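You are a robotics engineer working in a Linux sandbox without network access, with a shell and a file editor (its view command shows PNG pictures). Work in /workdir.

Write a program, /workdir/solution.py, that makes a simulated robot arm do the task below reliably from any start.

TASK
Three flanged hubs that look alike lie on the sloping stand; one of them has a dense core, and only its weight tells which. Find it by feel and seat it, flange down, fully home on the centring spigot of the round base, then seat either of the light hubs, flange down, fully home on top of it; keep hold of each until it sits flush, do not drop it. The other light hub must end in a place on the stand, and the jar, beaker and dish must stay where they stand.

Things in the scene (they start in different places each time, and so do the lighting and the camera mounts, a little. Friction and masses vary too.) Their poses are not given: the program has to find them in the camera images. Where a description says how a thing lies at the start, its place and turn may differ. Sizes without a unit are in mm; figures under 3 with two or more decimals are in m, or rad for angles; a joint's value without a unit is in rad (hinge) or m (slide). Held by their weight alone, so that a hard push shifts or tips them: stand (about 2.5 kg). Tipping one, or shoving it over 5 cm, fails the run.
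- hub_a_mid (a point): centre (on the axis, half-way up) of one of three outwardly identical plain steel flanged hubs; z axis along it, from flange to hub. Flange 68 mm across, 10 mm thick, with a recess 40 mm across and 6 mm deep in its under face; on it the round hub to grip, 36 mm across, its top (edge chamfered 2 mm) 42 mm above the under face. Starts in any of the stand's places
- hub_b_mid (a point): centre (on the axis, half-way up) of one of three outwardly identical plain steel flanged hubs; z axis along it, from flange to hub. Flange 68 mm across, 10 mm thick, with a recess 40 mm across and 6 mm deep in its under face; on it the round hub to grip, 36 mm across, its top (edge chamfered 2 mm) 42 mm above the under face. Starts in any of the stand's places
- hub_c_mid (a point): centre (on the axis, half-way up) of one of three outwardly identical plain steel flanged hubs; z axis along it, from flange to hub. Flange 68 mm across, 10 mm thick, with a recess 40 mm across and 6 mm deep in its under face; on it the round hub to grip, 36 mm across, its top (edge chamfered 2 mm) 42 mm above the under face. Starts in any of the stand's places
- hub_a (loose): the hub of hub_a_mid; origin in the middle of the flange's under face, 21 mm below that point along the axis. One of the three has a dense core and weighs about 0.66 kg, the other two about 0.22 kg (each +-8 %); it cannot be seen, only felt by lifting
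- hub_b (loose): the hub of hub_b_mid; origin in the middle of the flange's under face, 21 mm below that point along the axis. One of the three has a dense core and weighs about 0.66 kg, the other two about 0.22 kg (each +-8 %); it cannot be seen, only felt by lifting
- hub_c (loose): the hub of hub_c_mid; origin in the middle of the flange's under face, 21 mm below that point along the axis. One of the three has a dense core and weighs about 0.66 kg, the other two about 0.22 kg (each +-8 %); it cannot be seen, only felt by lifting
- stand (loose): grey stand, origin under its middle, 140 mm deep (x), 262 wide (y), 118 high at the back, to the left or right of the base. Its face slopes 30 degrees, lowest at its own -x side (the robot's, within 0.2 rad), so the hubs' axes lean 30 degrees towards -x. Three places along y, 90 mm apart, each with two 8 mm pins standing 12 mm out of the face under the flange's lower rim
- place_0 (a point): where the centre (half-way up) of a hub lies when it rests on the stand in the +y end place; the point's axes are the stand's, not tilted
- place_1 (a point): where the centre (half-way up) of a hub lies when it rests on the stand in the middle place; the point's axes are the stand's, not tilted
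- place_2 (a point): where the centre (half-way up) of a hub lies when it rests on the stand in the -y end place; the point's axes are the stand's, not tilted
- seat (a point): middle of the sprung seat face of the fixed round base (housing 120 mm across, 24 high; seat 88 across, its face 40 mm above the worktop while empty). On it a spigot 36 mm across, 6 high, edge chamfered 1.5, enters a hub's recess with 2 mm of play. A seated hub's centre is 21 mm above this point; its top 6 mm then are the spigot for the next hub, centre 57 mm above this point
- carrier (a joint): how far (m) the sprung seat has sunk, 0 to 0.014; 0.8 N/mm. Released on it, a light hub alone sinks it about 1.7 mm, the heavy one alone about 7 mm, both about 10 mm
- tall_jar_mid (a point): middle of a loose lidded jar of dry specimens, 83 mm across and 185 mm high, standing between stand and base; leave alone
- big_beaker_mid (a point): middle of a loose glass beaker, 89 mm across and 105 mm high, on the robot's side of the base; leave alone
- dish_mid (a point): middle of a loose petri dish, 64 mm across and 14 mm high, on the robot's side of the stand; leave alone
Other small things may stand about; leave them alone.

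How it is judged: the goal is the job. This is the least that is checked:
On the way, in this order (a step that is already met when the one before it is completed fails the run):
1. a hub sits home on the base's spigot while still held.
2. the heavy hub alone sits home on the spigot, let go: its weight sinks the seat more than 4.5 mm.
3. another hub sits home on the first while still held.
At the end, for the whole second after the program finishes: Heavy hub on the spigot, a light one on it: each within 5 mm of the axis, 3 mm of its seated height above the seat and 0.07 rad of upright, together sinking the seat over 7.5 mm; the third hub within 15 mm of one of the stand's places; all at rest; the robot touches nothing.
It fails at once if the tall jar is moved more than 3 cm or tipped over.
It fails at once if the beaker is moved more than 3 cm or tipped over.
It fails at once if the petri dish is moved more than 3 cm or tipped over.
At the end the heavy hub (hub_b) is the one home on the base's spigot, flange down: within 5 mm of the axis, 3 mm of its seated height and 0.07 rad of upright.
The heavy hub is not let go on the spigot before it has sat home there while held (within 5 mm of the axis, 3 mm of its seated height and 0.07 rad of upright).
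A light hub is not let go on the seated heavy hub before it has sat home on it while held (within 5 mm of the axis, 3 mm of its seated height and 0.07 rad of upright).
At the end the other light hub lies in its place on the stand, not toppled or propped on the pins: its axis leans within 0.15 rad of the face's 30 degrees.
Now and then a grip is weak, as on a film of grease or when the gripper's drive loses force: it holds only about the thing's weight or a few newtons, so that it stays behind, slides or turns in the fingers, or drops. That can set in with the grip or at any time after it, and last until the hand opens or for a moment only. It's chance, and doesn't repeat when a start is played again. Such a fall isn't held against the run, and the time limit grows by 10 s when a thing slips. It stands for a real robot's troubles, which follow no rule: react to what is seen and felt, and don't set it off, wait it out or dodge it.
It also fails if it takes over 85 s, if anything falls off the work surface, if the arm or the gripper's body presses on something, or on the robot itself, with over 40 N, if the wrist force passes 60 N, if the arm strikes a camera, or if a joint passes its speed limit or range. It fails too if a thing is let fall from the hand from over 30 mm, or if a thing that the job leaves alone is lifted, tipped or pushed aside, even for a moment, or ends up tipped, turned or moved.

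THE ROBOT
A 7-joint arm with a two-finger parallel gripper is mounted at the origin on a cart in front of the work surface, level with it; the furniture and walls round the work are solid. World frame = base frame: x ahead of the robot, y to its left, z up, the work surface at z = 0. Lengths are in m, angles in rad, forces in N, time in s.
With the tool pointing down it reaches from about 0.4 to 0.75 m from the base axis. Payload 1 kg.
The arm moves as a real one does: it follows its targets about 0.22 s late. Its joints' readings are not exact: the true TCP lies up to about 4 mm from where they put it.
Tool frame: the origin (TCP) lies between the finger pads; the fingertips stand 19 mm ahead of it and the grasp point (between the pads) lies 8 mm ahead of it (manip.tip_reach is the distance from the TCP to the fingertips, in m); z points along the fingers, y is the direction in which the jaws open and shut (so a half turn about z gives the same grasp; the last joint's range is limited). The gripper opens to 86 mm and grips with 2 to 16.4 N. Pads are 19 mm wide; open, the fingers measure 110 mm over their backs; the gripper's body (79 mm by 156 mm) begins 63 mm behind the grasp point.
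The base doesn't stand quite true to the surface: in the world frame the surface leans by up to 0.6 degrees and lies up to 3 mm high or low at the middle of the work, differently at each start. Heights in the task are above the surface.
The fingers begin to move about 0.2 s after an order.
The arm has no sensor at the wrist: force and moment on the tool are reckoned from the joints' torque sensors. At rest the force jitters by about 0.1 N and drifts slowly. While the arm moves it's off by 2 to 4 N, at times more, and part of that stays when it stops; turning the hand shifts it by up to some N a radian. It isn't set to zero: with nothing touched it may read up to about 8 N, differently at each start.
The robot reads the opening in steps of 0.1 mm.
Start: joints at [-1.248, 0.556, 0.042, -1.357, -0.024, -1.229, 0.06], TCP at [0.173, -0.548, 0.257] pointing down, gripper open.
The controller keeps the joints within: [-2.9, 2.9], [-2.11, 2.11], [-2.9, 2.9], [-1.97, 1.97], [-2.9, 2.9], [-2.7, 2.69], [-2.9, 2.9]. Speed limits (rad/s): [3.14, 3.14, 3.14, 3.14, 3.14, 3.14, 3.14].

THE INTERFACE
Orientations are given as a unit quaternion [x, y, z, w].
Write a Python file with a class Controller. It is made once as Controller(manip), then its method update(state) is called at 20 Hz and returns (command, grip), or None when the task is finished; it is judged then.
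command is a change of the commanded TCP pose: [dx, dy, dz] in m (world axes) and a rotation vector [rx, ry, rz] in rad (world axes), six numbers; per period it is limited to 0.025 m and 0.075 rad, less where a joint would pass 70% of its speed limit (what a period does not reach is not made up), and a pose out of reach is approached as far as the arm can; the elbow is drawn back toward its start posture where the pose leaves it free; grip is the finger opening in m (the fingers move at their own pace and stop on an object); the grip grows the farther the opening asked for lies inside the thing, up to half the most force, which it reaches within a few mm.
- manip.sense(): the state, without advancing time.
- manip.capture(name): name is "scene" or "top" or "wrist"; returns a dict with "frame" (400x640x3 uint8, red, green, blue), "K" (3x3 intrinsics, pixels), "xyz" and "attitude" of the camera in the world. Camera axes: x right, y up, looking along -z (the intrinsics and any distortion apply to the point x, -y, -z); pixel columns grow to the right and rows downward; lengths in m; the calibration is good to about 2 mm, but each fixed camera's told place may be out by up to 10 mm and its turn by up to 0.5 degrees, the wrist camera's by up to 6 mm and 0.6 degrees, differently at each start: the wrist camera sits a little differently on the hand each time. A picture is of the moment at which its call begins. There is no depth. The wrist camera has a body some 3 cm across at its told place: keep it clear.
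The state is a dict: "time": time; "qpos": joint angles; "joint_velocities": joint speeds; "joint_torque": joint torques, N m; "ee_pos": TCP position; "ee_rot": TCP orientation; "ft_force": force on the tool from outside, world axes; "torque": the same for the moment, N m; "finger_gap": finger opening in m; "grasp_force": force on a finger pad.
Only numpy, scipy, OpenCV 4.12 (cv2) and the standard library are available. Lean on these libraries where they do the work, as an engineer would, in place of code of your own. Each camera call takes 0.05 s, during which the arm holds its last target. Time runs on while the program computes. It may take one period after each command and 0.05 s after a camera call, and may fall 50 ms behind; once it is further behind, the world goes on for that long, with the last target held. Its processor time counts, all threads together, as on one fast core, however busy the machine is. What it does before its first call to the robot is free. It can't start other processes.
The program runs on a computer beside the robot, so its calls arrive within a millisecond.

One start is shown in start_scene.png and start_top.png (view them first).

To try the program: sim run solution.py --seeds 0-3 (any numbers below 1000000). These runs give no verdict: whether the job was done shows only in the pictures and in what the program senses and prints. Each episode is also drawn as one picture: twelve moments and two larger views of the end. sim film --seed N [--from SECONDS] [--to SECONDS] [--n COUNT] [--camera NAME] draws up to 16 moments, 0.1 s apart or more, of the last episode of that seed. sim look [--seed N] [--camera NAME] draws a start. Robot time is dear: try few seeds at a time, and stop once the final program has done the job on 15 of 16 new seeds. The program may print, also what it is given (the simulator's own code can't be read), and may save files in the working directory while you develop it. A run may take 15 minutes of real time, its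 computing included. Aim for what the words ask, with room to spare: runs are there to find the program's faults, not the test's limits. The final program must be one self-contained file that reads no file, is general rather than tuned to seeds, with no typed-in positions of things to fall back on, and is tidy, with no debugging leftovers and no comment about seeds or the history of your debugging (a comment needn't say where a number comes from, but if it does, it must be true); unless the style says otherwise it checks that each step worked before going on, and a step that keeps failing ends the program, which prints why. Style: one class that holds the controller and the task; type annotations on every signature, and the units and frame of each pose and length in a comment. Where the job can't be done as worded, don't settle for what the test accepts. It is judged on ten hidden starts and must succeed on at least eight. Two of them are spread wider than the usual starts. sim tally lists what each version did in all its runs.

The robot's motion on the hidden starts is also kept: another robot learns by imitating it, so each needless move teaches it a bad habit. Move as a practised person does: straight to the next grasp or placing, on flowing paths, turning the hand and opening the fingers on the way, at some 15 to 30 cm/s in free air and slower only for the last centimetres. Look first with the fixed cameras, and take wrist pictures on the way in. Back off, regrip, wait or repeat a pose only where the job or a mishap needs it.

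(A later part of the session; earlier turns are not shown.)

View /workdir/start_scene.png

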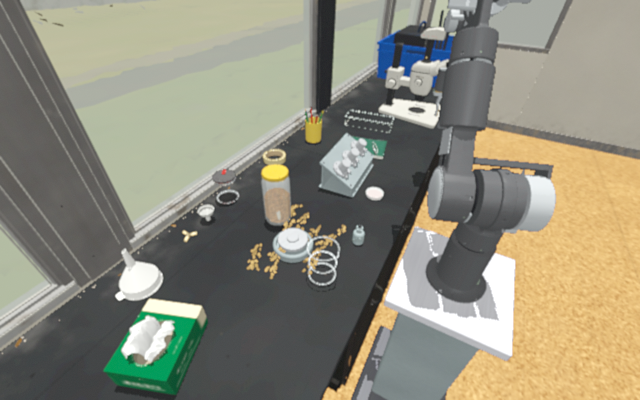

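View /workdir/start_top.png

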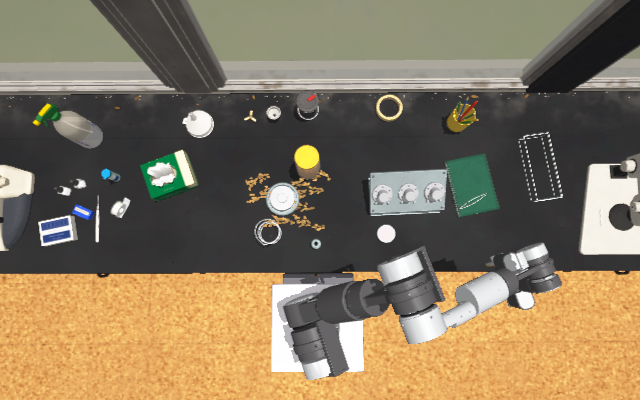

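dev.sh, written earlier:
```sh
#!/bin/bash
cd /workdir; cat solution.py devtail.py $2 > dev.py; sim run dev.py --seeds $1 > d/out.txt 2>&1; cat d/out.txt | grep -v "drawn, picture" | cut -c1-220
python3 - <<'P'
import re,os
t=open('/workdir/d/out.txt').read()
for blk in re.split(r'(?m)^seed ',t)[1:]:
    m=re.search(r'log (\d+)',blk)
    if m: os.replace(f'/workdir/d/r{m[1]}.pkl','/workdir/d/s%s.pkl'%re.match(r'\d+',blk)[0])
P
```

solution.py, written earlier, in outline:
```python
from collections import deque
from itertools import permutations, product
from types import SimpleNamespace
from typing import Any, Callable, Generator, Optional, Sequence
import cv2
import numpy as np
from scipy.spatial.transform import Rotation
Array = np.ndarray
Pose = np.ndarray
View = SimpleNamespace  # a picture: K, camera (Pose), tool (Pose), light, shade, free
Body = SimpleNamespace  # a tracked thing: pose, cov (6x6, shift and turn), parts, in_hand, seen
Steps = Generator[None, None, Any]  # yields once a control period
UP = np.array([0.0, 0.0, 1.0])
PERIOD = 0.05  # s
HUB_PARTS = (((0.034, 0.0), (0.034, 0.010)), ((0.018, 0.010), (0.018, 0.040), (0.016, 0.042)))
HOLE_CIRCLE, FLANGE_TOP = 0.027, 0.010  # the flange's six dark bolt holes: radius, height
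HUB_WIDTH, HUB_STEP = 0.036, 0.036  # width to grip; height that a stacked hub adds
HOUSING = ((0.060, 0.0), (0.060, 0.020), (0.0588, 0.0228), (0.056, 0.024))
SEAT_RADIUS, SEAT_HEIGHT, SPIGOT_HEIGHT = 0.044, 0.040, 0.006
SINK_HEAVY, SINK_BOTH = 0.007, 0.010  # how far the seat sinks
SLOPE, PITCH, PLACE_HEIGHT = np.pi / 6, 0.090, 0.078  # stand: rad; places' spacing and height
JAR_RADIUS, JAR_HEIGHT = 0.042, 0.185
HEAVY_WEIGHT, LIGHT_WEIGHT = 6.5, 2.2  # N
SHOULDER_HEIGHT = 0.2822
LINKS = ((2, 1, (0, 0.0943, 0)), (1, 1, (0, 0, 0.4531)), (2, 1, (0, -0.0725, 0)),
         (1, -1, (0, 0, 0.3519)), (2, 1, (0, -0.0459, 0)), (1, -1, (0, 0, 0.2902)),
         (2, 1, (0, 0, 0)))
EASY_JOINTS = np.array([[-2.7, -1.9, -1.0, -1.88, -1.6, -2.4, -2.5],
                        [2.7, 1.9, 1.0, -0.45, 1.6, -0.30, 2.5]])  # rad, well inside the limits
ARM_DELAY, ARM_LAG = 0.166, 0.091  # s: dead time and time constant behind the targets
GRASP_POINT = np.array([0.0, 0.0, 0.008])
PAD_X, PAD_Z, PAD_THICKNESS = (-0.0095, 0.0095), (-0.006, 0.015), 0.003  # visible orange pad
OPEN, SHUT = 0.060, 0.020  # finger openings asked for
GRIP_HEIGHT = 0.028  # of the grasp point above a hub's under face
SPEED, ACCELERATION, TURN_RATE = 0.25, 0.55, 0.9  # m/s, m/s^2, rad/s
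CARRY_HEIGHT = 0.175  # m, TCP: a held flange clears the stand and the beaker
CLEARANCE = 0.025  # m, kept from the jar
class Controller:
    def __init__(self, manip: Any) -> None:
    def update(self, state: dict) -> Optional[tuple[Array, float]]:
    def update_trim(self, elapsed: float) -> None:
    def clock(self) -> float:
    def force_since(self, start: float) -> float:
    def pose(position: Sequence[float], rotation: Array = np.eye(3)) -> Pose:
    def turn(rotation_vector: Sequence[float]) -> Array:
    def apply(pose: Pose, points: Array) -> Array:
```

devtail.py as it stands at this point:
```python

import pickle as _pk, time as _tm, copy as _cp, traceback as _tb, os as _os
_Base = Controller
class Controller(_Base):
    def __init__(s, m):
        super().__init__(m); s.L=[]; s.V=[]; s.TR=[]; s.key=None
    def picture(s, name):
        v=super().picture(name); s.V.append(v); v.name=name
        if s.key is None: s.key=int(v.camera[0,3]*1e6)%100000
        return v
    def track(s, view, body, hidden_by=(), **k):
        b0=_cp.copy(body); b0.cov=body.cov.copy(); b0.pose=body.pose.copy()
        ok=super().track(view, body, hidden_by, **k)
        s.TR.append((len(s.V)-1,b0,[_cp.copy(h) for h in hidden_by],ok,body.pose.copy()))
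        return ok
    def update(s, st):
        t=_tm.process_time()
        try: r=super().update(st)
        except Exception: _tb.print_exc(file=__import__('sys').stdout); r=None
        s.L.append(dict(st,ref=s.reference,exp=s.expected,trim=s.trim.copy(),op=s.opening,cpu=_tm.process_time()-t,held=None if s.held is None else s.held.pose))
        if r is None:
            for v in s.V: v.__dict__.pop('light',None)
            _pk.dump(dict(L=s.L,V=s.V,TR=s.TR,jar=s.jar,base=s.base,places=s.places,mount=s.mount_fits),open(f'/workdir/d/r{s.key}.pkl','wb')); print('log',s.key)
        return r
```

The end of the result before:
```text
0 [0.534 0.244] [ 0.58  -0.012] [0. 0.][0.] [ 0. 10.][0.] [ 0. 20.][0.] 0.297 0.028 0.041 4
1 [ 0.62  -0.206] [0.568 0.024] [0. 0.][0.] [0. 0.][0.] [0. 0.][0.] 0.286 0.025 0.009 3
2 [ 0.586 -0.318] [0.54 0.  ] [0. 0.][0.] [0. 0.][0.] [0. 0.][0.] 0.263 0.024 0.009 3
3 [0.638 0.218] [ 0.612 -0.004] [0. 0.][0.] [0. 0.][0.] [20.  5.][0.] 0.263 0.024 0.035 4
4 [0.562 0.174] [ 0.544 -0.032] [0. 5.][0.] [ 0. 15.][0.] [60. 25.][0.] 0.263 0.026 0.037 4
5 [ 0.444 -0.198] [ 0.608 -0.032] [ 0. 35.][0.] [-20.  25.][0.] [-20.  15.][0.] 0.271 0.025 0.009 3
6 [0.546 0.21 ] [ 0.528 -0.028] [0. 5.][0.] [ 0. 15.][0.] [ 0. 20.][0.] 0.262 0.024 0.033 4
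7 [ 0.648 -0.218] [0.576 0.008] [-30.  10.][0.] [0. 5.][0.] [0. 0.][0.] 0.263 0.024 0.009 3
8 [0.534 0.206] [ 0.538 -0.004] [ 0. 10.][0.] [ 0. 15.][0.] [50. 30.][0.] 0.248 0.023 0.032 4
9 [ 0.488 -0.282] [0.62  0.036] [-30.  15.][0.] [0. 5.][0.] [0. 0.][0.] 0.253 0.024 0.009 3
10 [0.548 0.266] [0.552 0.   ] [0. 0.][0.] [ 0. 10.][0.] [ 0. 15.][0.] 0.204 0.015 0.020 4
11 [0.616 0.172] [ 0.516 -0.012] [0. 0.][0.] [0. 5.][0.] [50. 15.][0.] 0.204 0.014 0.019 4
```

```bash
cd /workdir; ./dev.sh 0-1; cat > show.py <<'E'
import pickle,sys,cv2,numpy as np
from solution import *
def light(v):
    r,g,b=cv2.split(v.frame);v.light=cv2.min(cv2.min(r,g),b).astype('f4')
def draw(d,i,S=1.5,crop=(100,540,60,380)):
    c=Controller(None);v=d['V'][i];im=cv2.resize(v.frame,None,fx=S,fy=S,interpolation=cv2.INTER_CUBIC)
    if hasattr(v,'free'):
        cs,_=cv2.findContours(255-v.free,cv2.RETR_LIST,cv2.CHAIN_APPROX_SIMPLE);cv2.polylines(im,[((x+.5)*S).astype('i4') for x in cs],True,(80,80,255),1)
    T=[t for t in d['TR'] if t[0]==i]
    for n,(j,b,h,ok,pose) in enumerate(T):
        if b.in_hand and not ok and n>0: continue
        P=v.tool@pose if b.in_hand else pose
        pts=np.vstack([c.rims(p,30) for p in b.parts][:2])
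        for x in c.project(v,P,pts): cv2.circle(im,tuple(((x+.5)*S*16-8).clip(-1e5,1e5).astype(int)),10,(0,220,0) if ok else (255,0,0),-1,cv2.LINE_AA,4)
        if len(b.parts[0])==2:
            for x in c.project(v,P,c.rims([(HOLE_CIRCLE,FLANGE_TOP)],6)): cv2.circle(im,tuple(((x+.5)*S*16-8).clip(-1e5,1e5).astype(int)),16,(255,0,255),-1,cv2.LINE_AA,4)
    im=im[int(crop[2]*S):int(crop[3]*S),int(crop[0]*S):int(crop[1]*S)].copy()
    cv2.putText(im,f'{i} t={v.time:.1f}',(5,18),0,.6,(255,255,0),2)
    return im
if __name__=='__main__':
    d=pickle.load(open(f'd/s{sys.argv[1]}.pkl','rb'))
    ts=np.array([v.time for v in d['V']])
    t0,t1=(float(sys.argv[2]),float(sys.argv[3])) if len(sys.argv)>2 else (1,1e3)
    n=int(sys.argv[4]) if len(sys.argv)>4 else 12
    ids=np.flatnonzero((ts>=t0)&(ts<=t1));ids=ids[np.linspace(0,len(ids)-1,min(n,len(ids))).round().astype(int)]
    I=[draw(d,i,1.3) for i in ids]
    while len(I)%3: I.append(I[0]*0)
    cv2.imwrite('d/W.png',np.vstack([np.hstack(I[i:i+3]) for i in range(0,len(I),3)])[...,::-1])
E
python3 show.py 0
```

View /workdir/d/W.png

```text
seed 0: stopped at 36.00 s: the program stopped with an error, or used up its computing time (36.0 s, 0.1 s of it while the program computed)
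  peaks (forces smoothed over 0.04 s; joint_speed as a share of its limit): {'wrist_N': 6.9, 'joint_speed': 0.31}
  printed:
    Traceback (most recent call last):
      File "/workdir/dev.py", line 812, in update
        _pk.dump(dict(L=s.L,V=s.V,TR=s.TR,jar=s.jar,base=s.base,places=s.places,mount=s.mount_fits),open(f'/workdir/d/r{s.key}.pkl','wb')); print('log',s.key)
        ~~~~~~~~^^^^^^^^^^^^^^^^^^^^^^^^^^^^^^^^^^^^^^^^^^^^^^^^^^^^^^^^^^^^^^^^^^^^^^^^^^^^^^^^^^^^^^^^^^^^^^^^^^^^^^^^^^^^^^^^^^^^^^^^^^
    OSError: [Errno 27] File too large
    8.4 hub 0 w 1.91 seen True slip [-0.   0.1  0.  -3.1  1.1  0.4] F 8.2 gap 0.0358
    13.7 hub 1 w 2.16 seen True slip [-0.1  0.1  0.1 -1.5 -1.9  0.1] F 8.2 gap 0.0358
    18.4 hub 2 w 6.50 seen True slip [ 0.4 -0.   0.   1.2  6.3  1.1] F 8.2 gap 0.0358
    22.8 pressed 6.76 off [-0.3  0.3 -7.4] axis [-0.002 -0.   ]
    released [-0.2  0.2 -4.7] [-0.003 -0.004]
    29.6 hub 1 w 3.43 seen True slip [ 0.   0.   0.  -1.9  2.4  0. ] F 8.2 gap 0.0358
    34.5 pressed 2.81 off [-0.3  0.  -3.4] axis [-0.001 -0.   ]
    released [-0.2 -0.1 -2.3] [-0.001 -0.003]
    mount [ 3.4 -2.5  1.7] 15 [0.2 0.1 0.5]
seed 1: stopped at 29.74 s: the program stopped with an error, or used up its computing time (29.74 s, 0.09 s of it while the program computed)
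  peaks (forces smoothed over 0.04 s; joint_speed as a share of its limit): {'wrist_N': 8.32, 'joint_speed': 0.27}
  printed:
    Traceback (most recent call last):
      File "/workdir/dev.py", line 812, in update
        _pk.dump(dict(L=s.L,V=s.V,TR=s.TR,jar=s.jar,base=s.base,places=s.places,mount=s.mount_fits),open(f'/workdir/d/r{s.key}.pkl','wb')); print('log',s.key)
        ~~~~~~~~^^^^^^^^^^^^^^^^^^^^^^^^^^^^^^^^^^^^^^^^^^^^^^^^^^^^^^^^^^^^^^^^^^^^^^^^^^^^^^^^^^^^^^^^^^^^^^^^^^^^^^^^^^^^^^^^^^^^^^^^^^
    OSError: [Errno 27] File too large
    5.1 hub 2 w 1.55 seen True slip [-0.1 -0.   0.   1.3 -0.7 -0.5] F 8.2 gap 0.0358
    10.0 hub 1 w 7.34 seen True slip [ 0.1  0.   0.1 -0.3  0.6 -1.5] F 8.2 gap 0.0358
    15.9 pressed 7.22 off [ 1.3  0.3 -6.8] axis [-0.008 -0.002]
    released [ 1.2  0.4 -4.8] [-0.008 -0.004]
    22.1 hub 2 w 2.44 seen True slip [-0.1 -0.   0.1  1.1 -0.2 -0. ] F 8.2 gap 0.0358
    28.2 pressed 3.23 off [ 0.4 -0.  -3.2] axis [-0.004 -0.001]
    released [ 0.7 -0.1 -2.3] [-0.003 -0.002]
    mount [2.3 3.5 1.3] 15 [0.2 0.1 0.3]
2 run
Traceback (most recent call last):
  File "/workdir/show.py", line 21, in <module>
    d=pickle.load(open(f'd/s{sys.argv[1]}.pkl','rb'))
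                  ~~~~^^^^^^^^^^^^^^^^^^^^^^^^^^^^^^
FileNotFoundError: [Errno 2] No such file or directory: 'd/s0.pkl'
```

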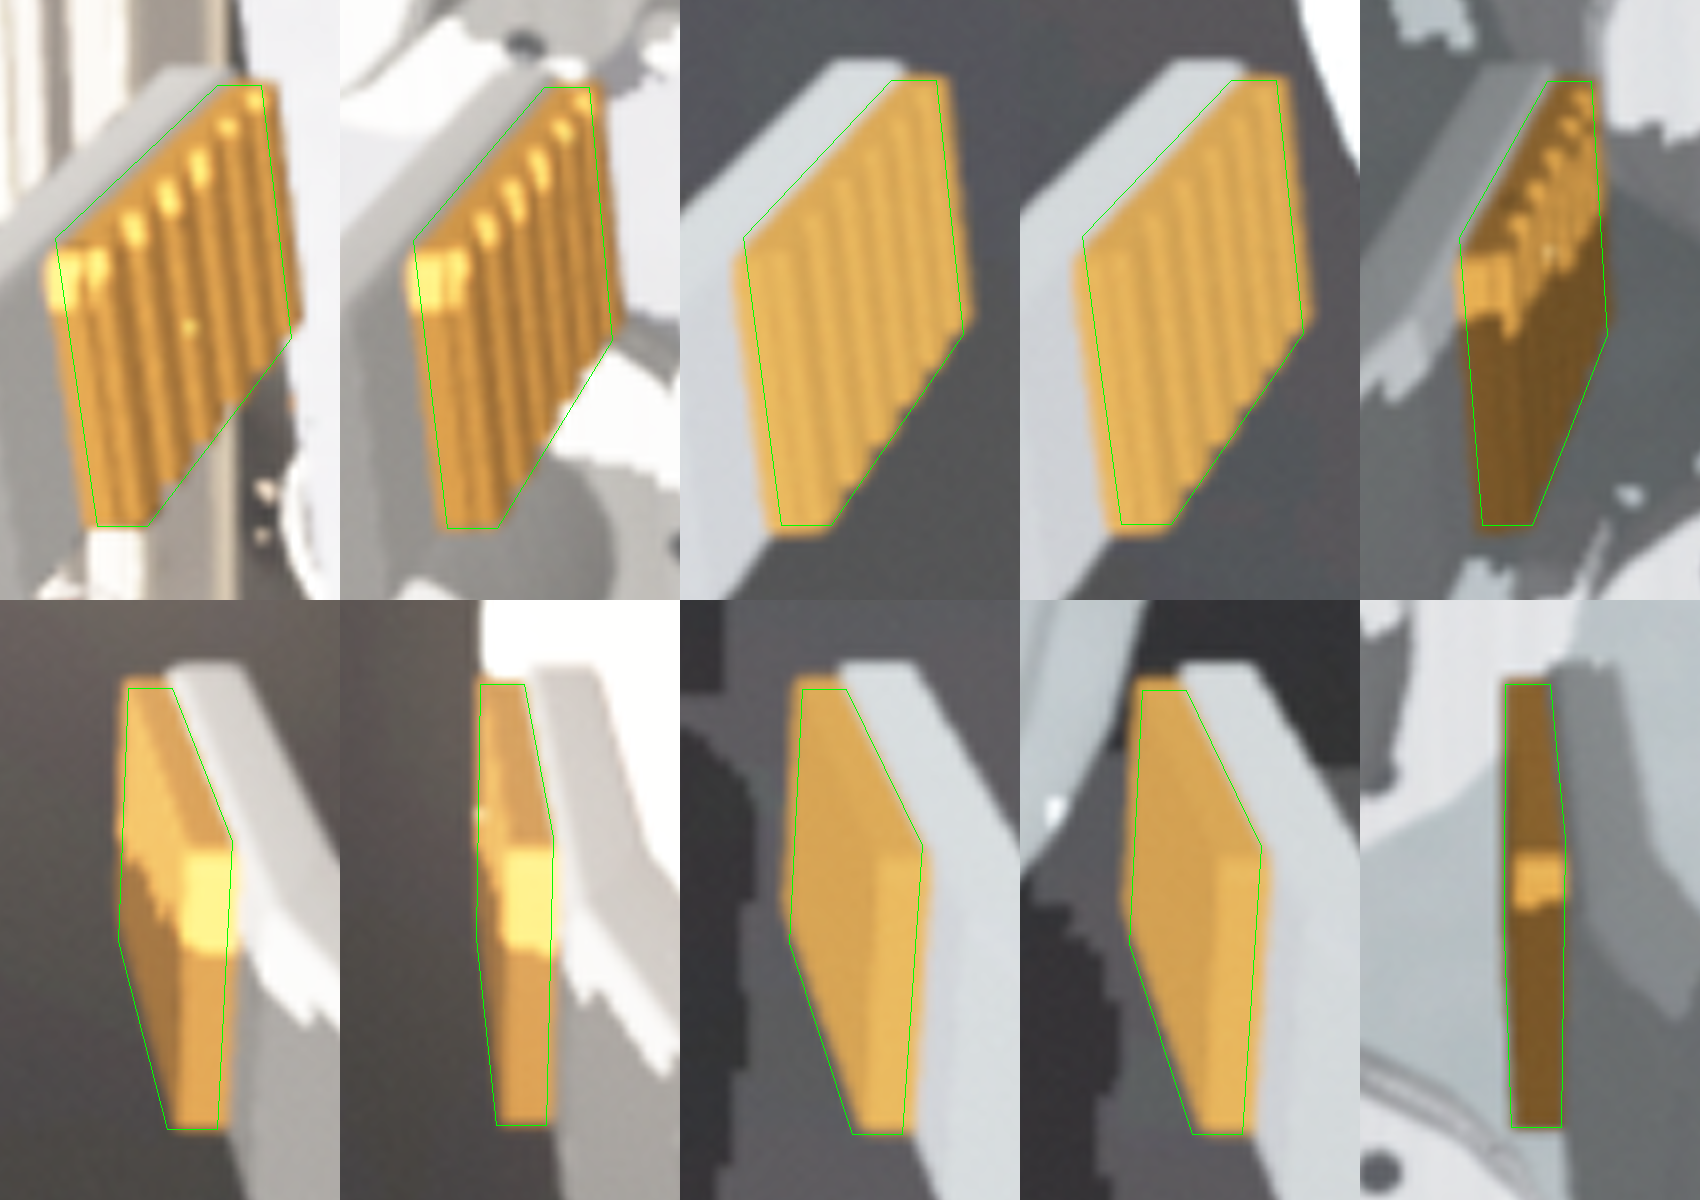

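```bash
cd /workdir; ls -la d/r*; rm d/r*; python3 - <<'E'
s=open('devtail.py').read()
s=s.replace("for v in s.V: v.__dict__.pop('light',None)","""for v in s.V:
                v.__dict__.pop('light',None)
                v.frame=cv2.imencode('.jpg',v.frame,[cv2.IMWRITE_JPEG_QUALITY,93,cv2.IMWRITE_JPEG_SAMPLING_FACTOR,cv2.IMWRITE_JPEG_SAMPLING_FACTOR_444])[1]
                if hasattr(v,'free'): v.free=cv2.imencode('.png',v.free)[1]""")
open('devtail.py','w').write(s)
s=open('show.py').read()
s=s.replace("def draw(","""def load(k):
    d=pickle.load(open(f'd/s{k}.pkl','rb'))
    for v in d['V']:
        v.frame=cv2.imdecode(v.frame,1);light(v)
        if hasattr(v,'free'): v.free=cv2.imdecode(v.free,0)
    return d
def draw(""").replace("d=pickle.load(open(f'd/s{sys.argv[1]}.pkl','rb'))","d=load(sys.argv[1])")
open('show.py','w').write(s)
E
./dev.sh 4-5; python3 show.py 5 1 100 15
```

View /workdir/d/W.png

```text
-rw-r--r-- 1 agent agent 67108864 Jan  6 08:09 d/r35855.pkl
-rw-r--r-- 1 agent agent 67108864 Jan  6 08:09 d/r43944.pkl
seed 4: ran (29.41 s, 0.21 s of it while the program computed)
  peaks (forces smoothed over 0.04 s; joint_speed as a share of its limit): {'wrist_N': 7.51, 'joint_speed': 0.26}
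  printed:
    8.0 hub 0 w 4.72 seen True slip [-0.1 -0.  -0.   0.  -1.4  1.1] F 8.2 gap 0.0358
    14.3 pressed 7.92 off [ 3.  -1.  -5.6] axis [-0.013  0.004]
    released [ 2.3 -1.2 -3.5] [-0.014  0.004]
    20.5 hub 1 w 3.52 seen True slip [ 0.3 -0.  -0.1  0.3  3.3 -0.3] F 8.2 gap 0.0358
    26.6 pressed 0.97 off [ 0.4  0.3 -3.1] axis [-0.002  0.001]
    released [ 1.   0.3 -2.8] [-0.004  0.002]
    mount [-1.1 -0.6 -4.3] 15 [0.3 0.1 0.7]
    log 42991
seed 5: ran (34.18 s, 0.17 s of it while the program computed)
  peaks (forces smoothed over 0.04 s; joint_speed as a share of its limit): {'wrist_N': 7.02, 'joint_speed': 0.39}
  printed:
    4.8 hub 2 w 1.37 seen False slip [0. 0. 0. 0. 0. 0.] F 8.2 gap 0.0358
    9.6 hub 1 w 1.05 seen False slip [0. 0. 0. 0. 0. 0.] F 8.2 gap 0.0359
    14.5 hub 0 w 7.74 seen False slip [0. 0. 0. 0. 0. 0.] F 8.2 gap 0.0359
    20.0 pressed 2.11 off [-0.1 -0.1 -7.6] axis [0.001 0.   ]
    released [-0.1 -0.1 -7.6] [0.001 0.   ]
    27.0 hub 1 w 2.06 seen False slip [0. 0. 0. 0. 0. 0.] F 8.2 gap 0.0359
    31.3 pressed -1.08 off [-0.2 -0.  -3.4] axis [ 0.001 -0.   ]
    released [-0.2 -0.  -3.4] [ 0.001 -0.   ]
    mount [-4.6 -2.  -1.8] 15 [0.1 0.1 0.2]
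    log 9394
2 run
```

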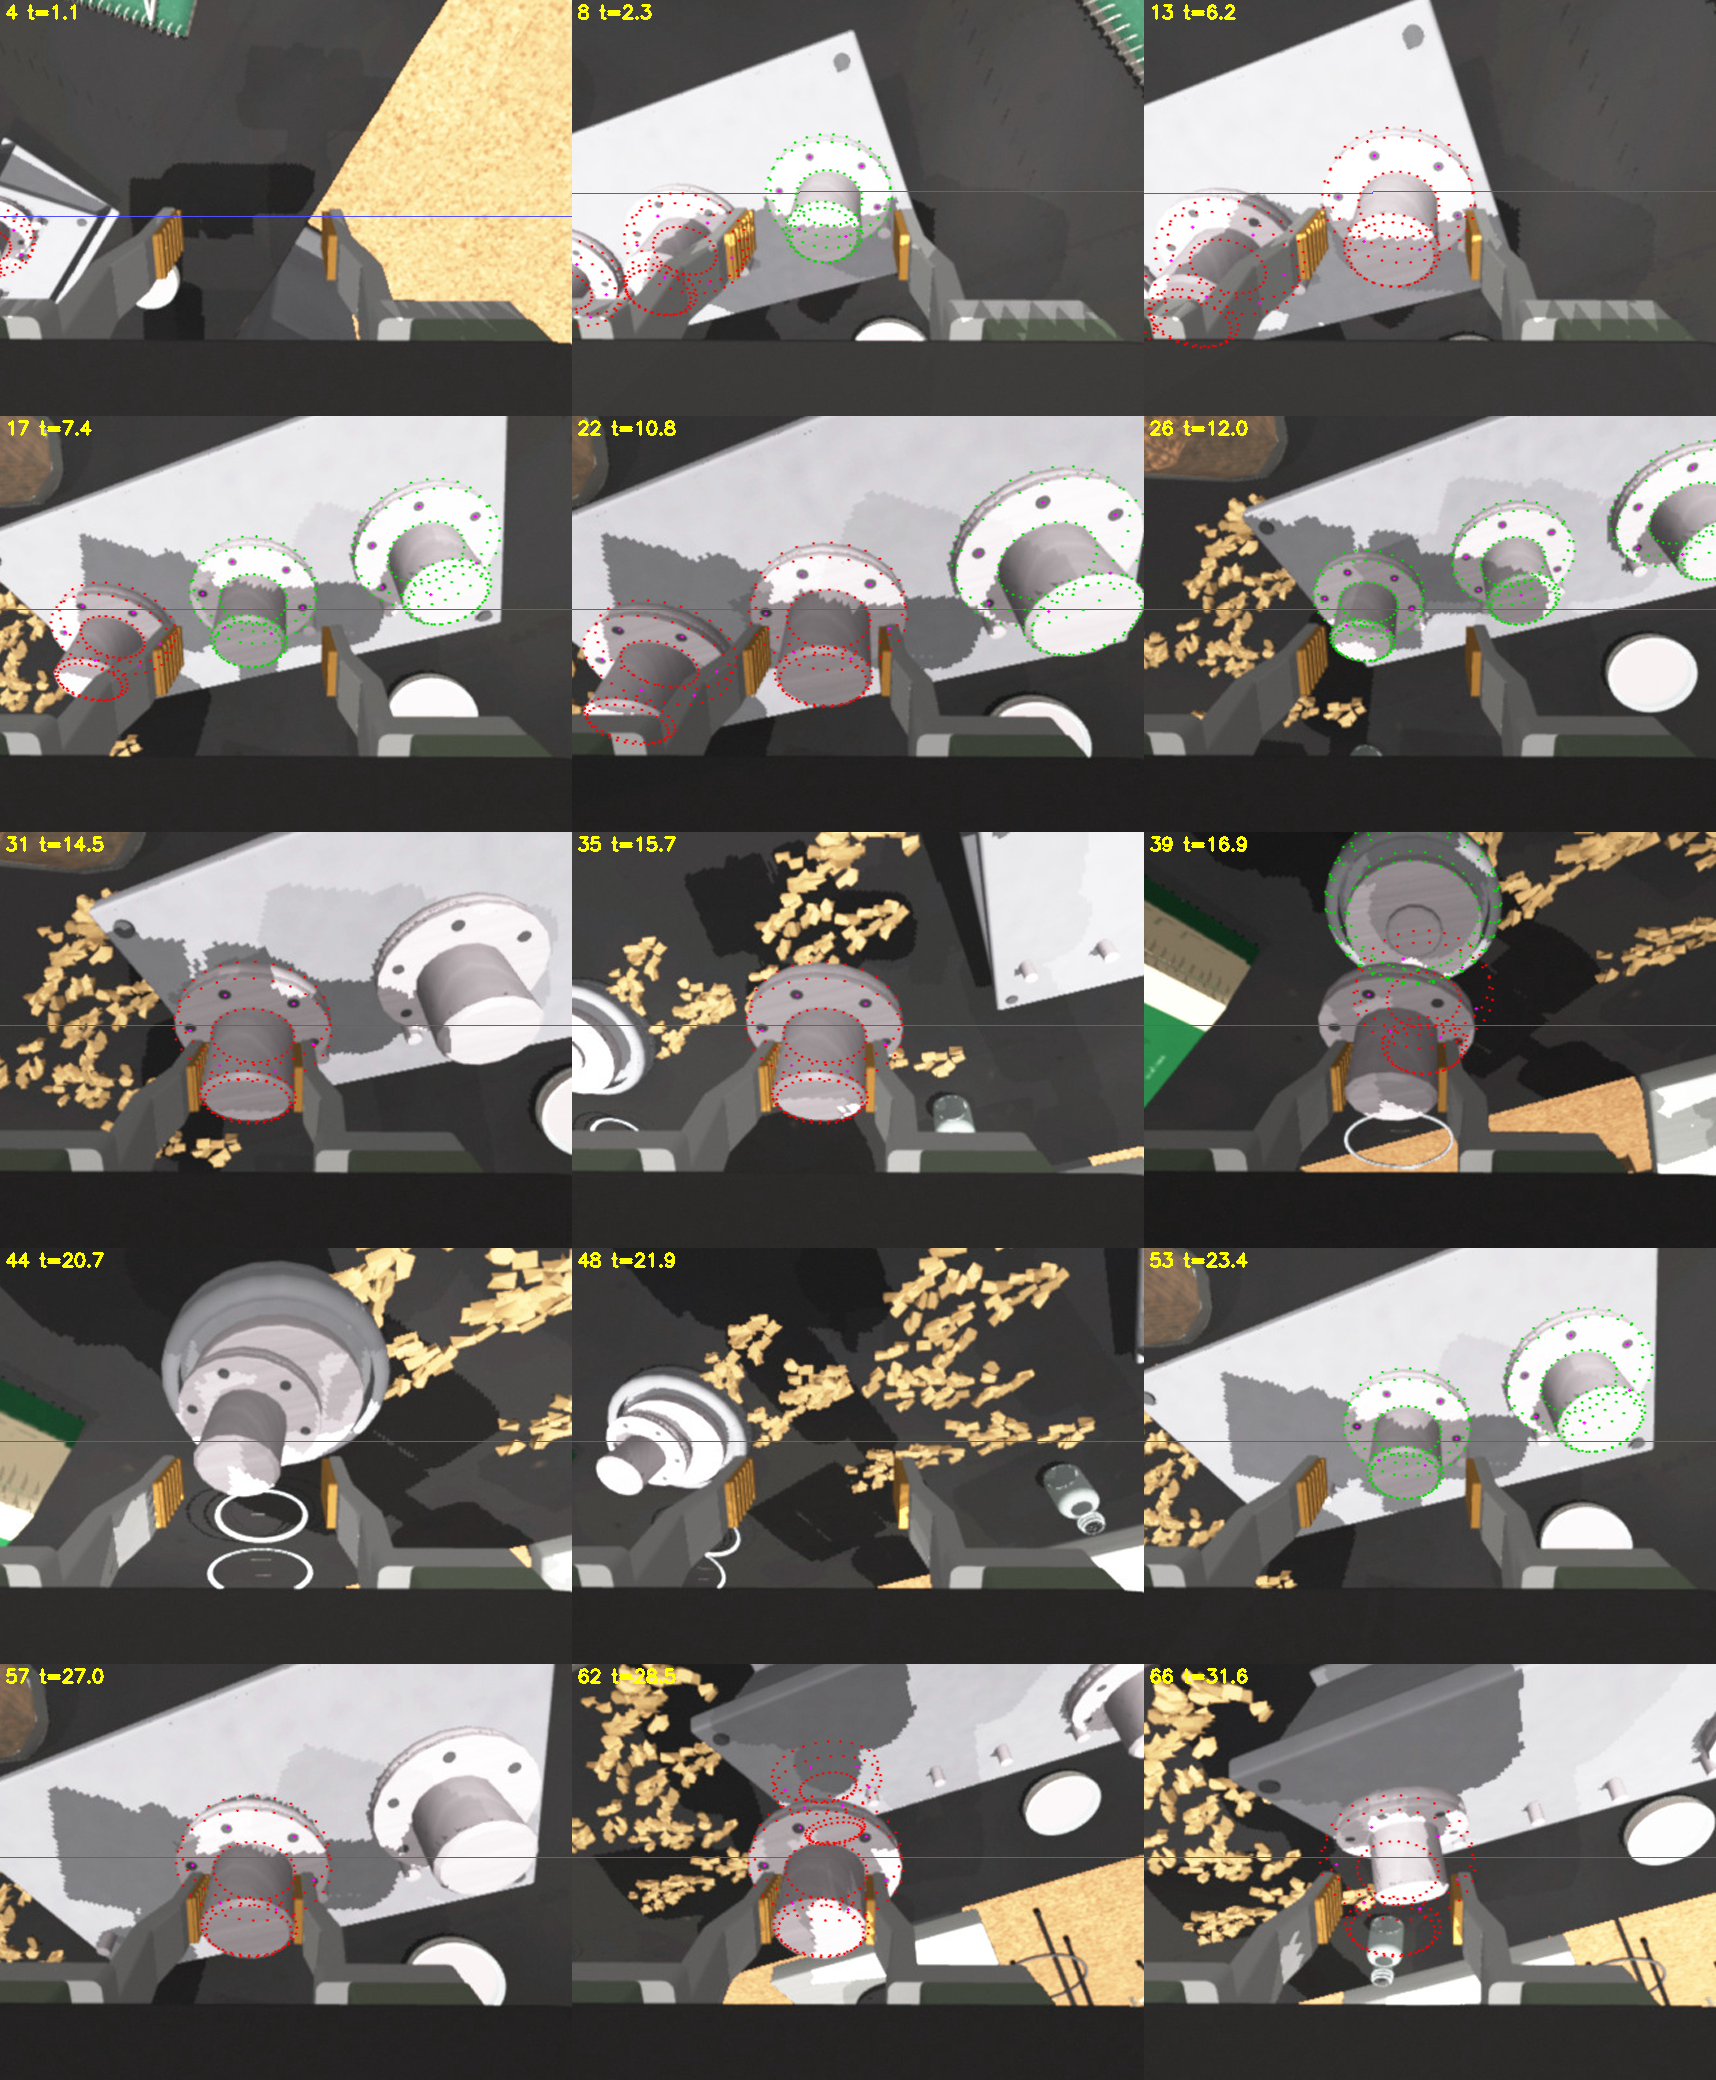

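```bash
cd /workdir; cat > fp.py <<'E'
import pickle,sys,numpy as np,cv2
from solution import *
def jac(q):
    r=np.eye(3);p=SHOULDER_HEIGHT*UP;A=[];O=[]
    for a,(ax,s,o) in zip(q,LINKS):
        r=r@Controller.turn(s*a*np.eye(3)[ax]);A.append(s*r[:,ax]);O.append(p);p=p+r@np.array(o,float)
    return np.c_[np.cross(A,p-np.array(O)),A].T
def plot(rows,t,W=1800,H=170):
    out=[]
    for name,Y in rows:
        Y=np.array(Y).reshape(len(t),-1);im=np.full((H,W,3),255,'u1');lo,hi=Y.min(),Y.max()+1e-9
        X=((t-t[0])/(t[-1]-t[0])*(W-1))
        for s in range(int(t[0])+1,int(t[-1])+1):
            x=int((s-t[0])/(t[-1]-t[0])*W);cv2.line(im,(x,0),(x,H),(225,225,225));cv2.putText(im,str(s),(x,H-3),0,.35,(0,0,0))
        st=10**np.floor(np.log10((hi-lo)/2))
        for y in np.arange(np.ceil(lo/st)*st,hi,st):
            yy=int((hi-y)/(hi-lo)*(H-1));cv2.line(im,(0,yy),(W,yy),(180,180,180) if abs(y)<1e-9 else (235,235,235))
        for c,y in zip([(0,0,220),(0,150,0),(220,0,0),(0,0,0)],Y.T): cv2.polylines(im,[np.c_[X,(hi-y)/(hi-lo)*(H-1)].astype('i4')],False,c,1,cv2.LINE_AA)
        cv2.putText(im,f'{name} [{lo:.2f},{hi:.2f}] grid {st}',(5,14),0,.5,(0,0,0));cv2.line(im,(0,0),(W,0),(0,0,0));out.append(im)
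    cv2.imwrite('d/F.png',np.vstack(out))
if __name__=='__main__':
    L=pickle.load(open(f'd/s{sys.argv[1]}.pkl','rb'))['L']
    if len(sys.argv)>2: L=[l for l in L if float(sys.argv[2])<l['time']<float(sys.argv[3])]
    g=lambda k:np.array([l[k] for l in L]);t=g('time')
    tau=np.array([jac(l['qpos']).T@np.r_[l['ft_force'],l['torque']] for l in L])
    plot([('z',g('ee_pos')[:,2]),('speed',np.r_[0,np.linalg.norm(np.diff(g('ee_pos'),axis=0),axis=1)/np.diff(t)]),('err mm',(1000*(g('ee_pos')-g('exp')[:,:3,3])).clip(-4,4)),('gripF',g('grasp_force')),('F',g('ft_force')),('M',g('torque')),('tau 1 2 3',tau[:,:3]),('tau4',tau[:,3]),('tau567',tau[:,4:]),('raw2,4 -mean',g('joint_torque')[:,[1,3]]-g('joint_torque')[:,[1,3]].mean(0)),('cpu',g('cpu'))],t)
E
python3 fp.py 4
```

View /workdir/d/F.png

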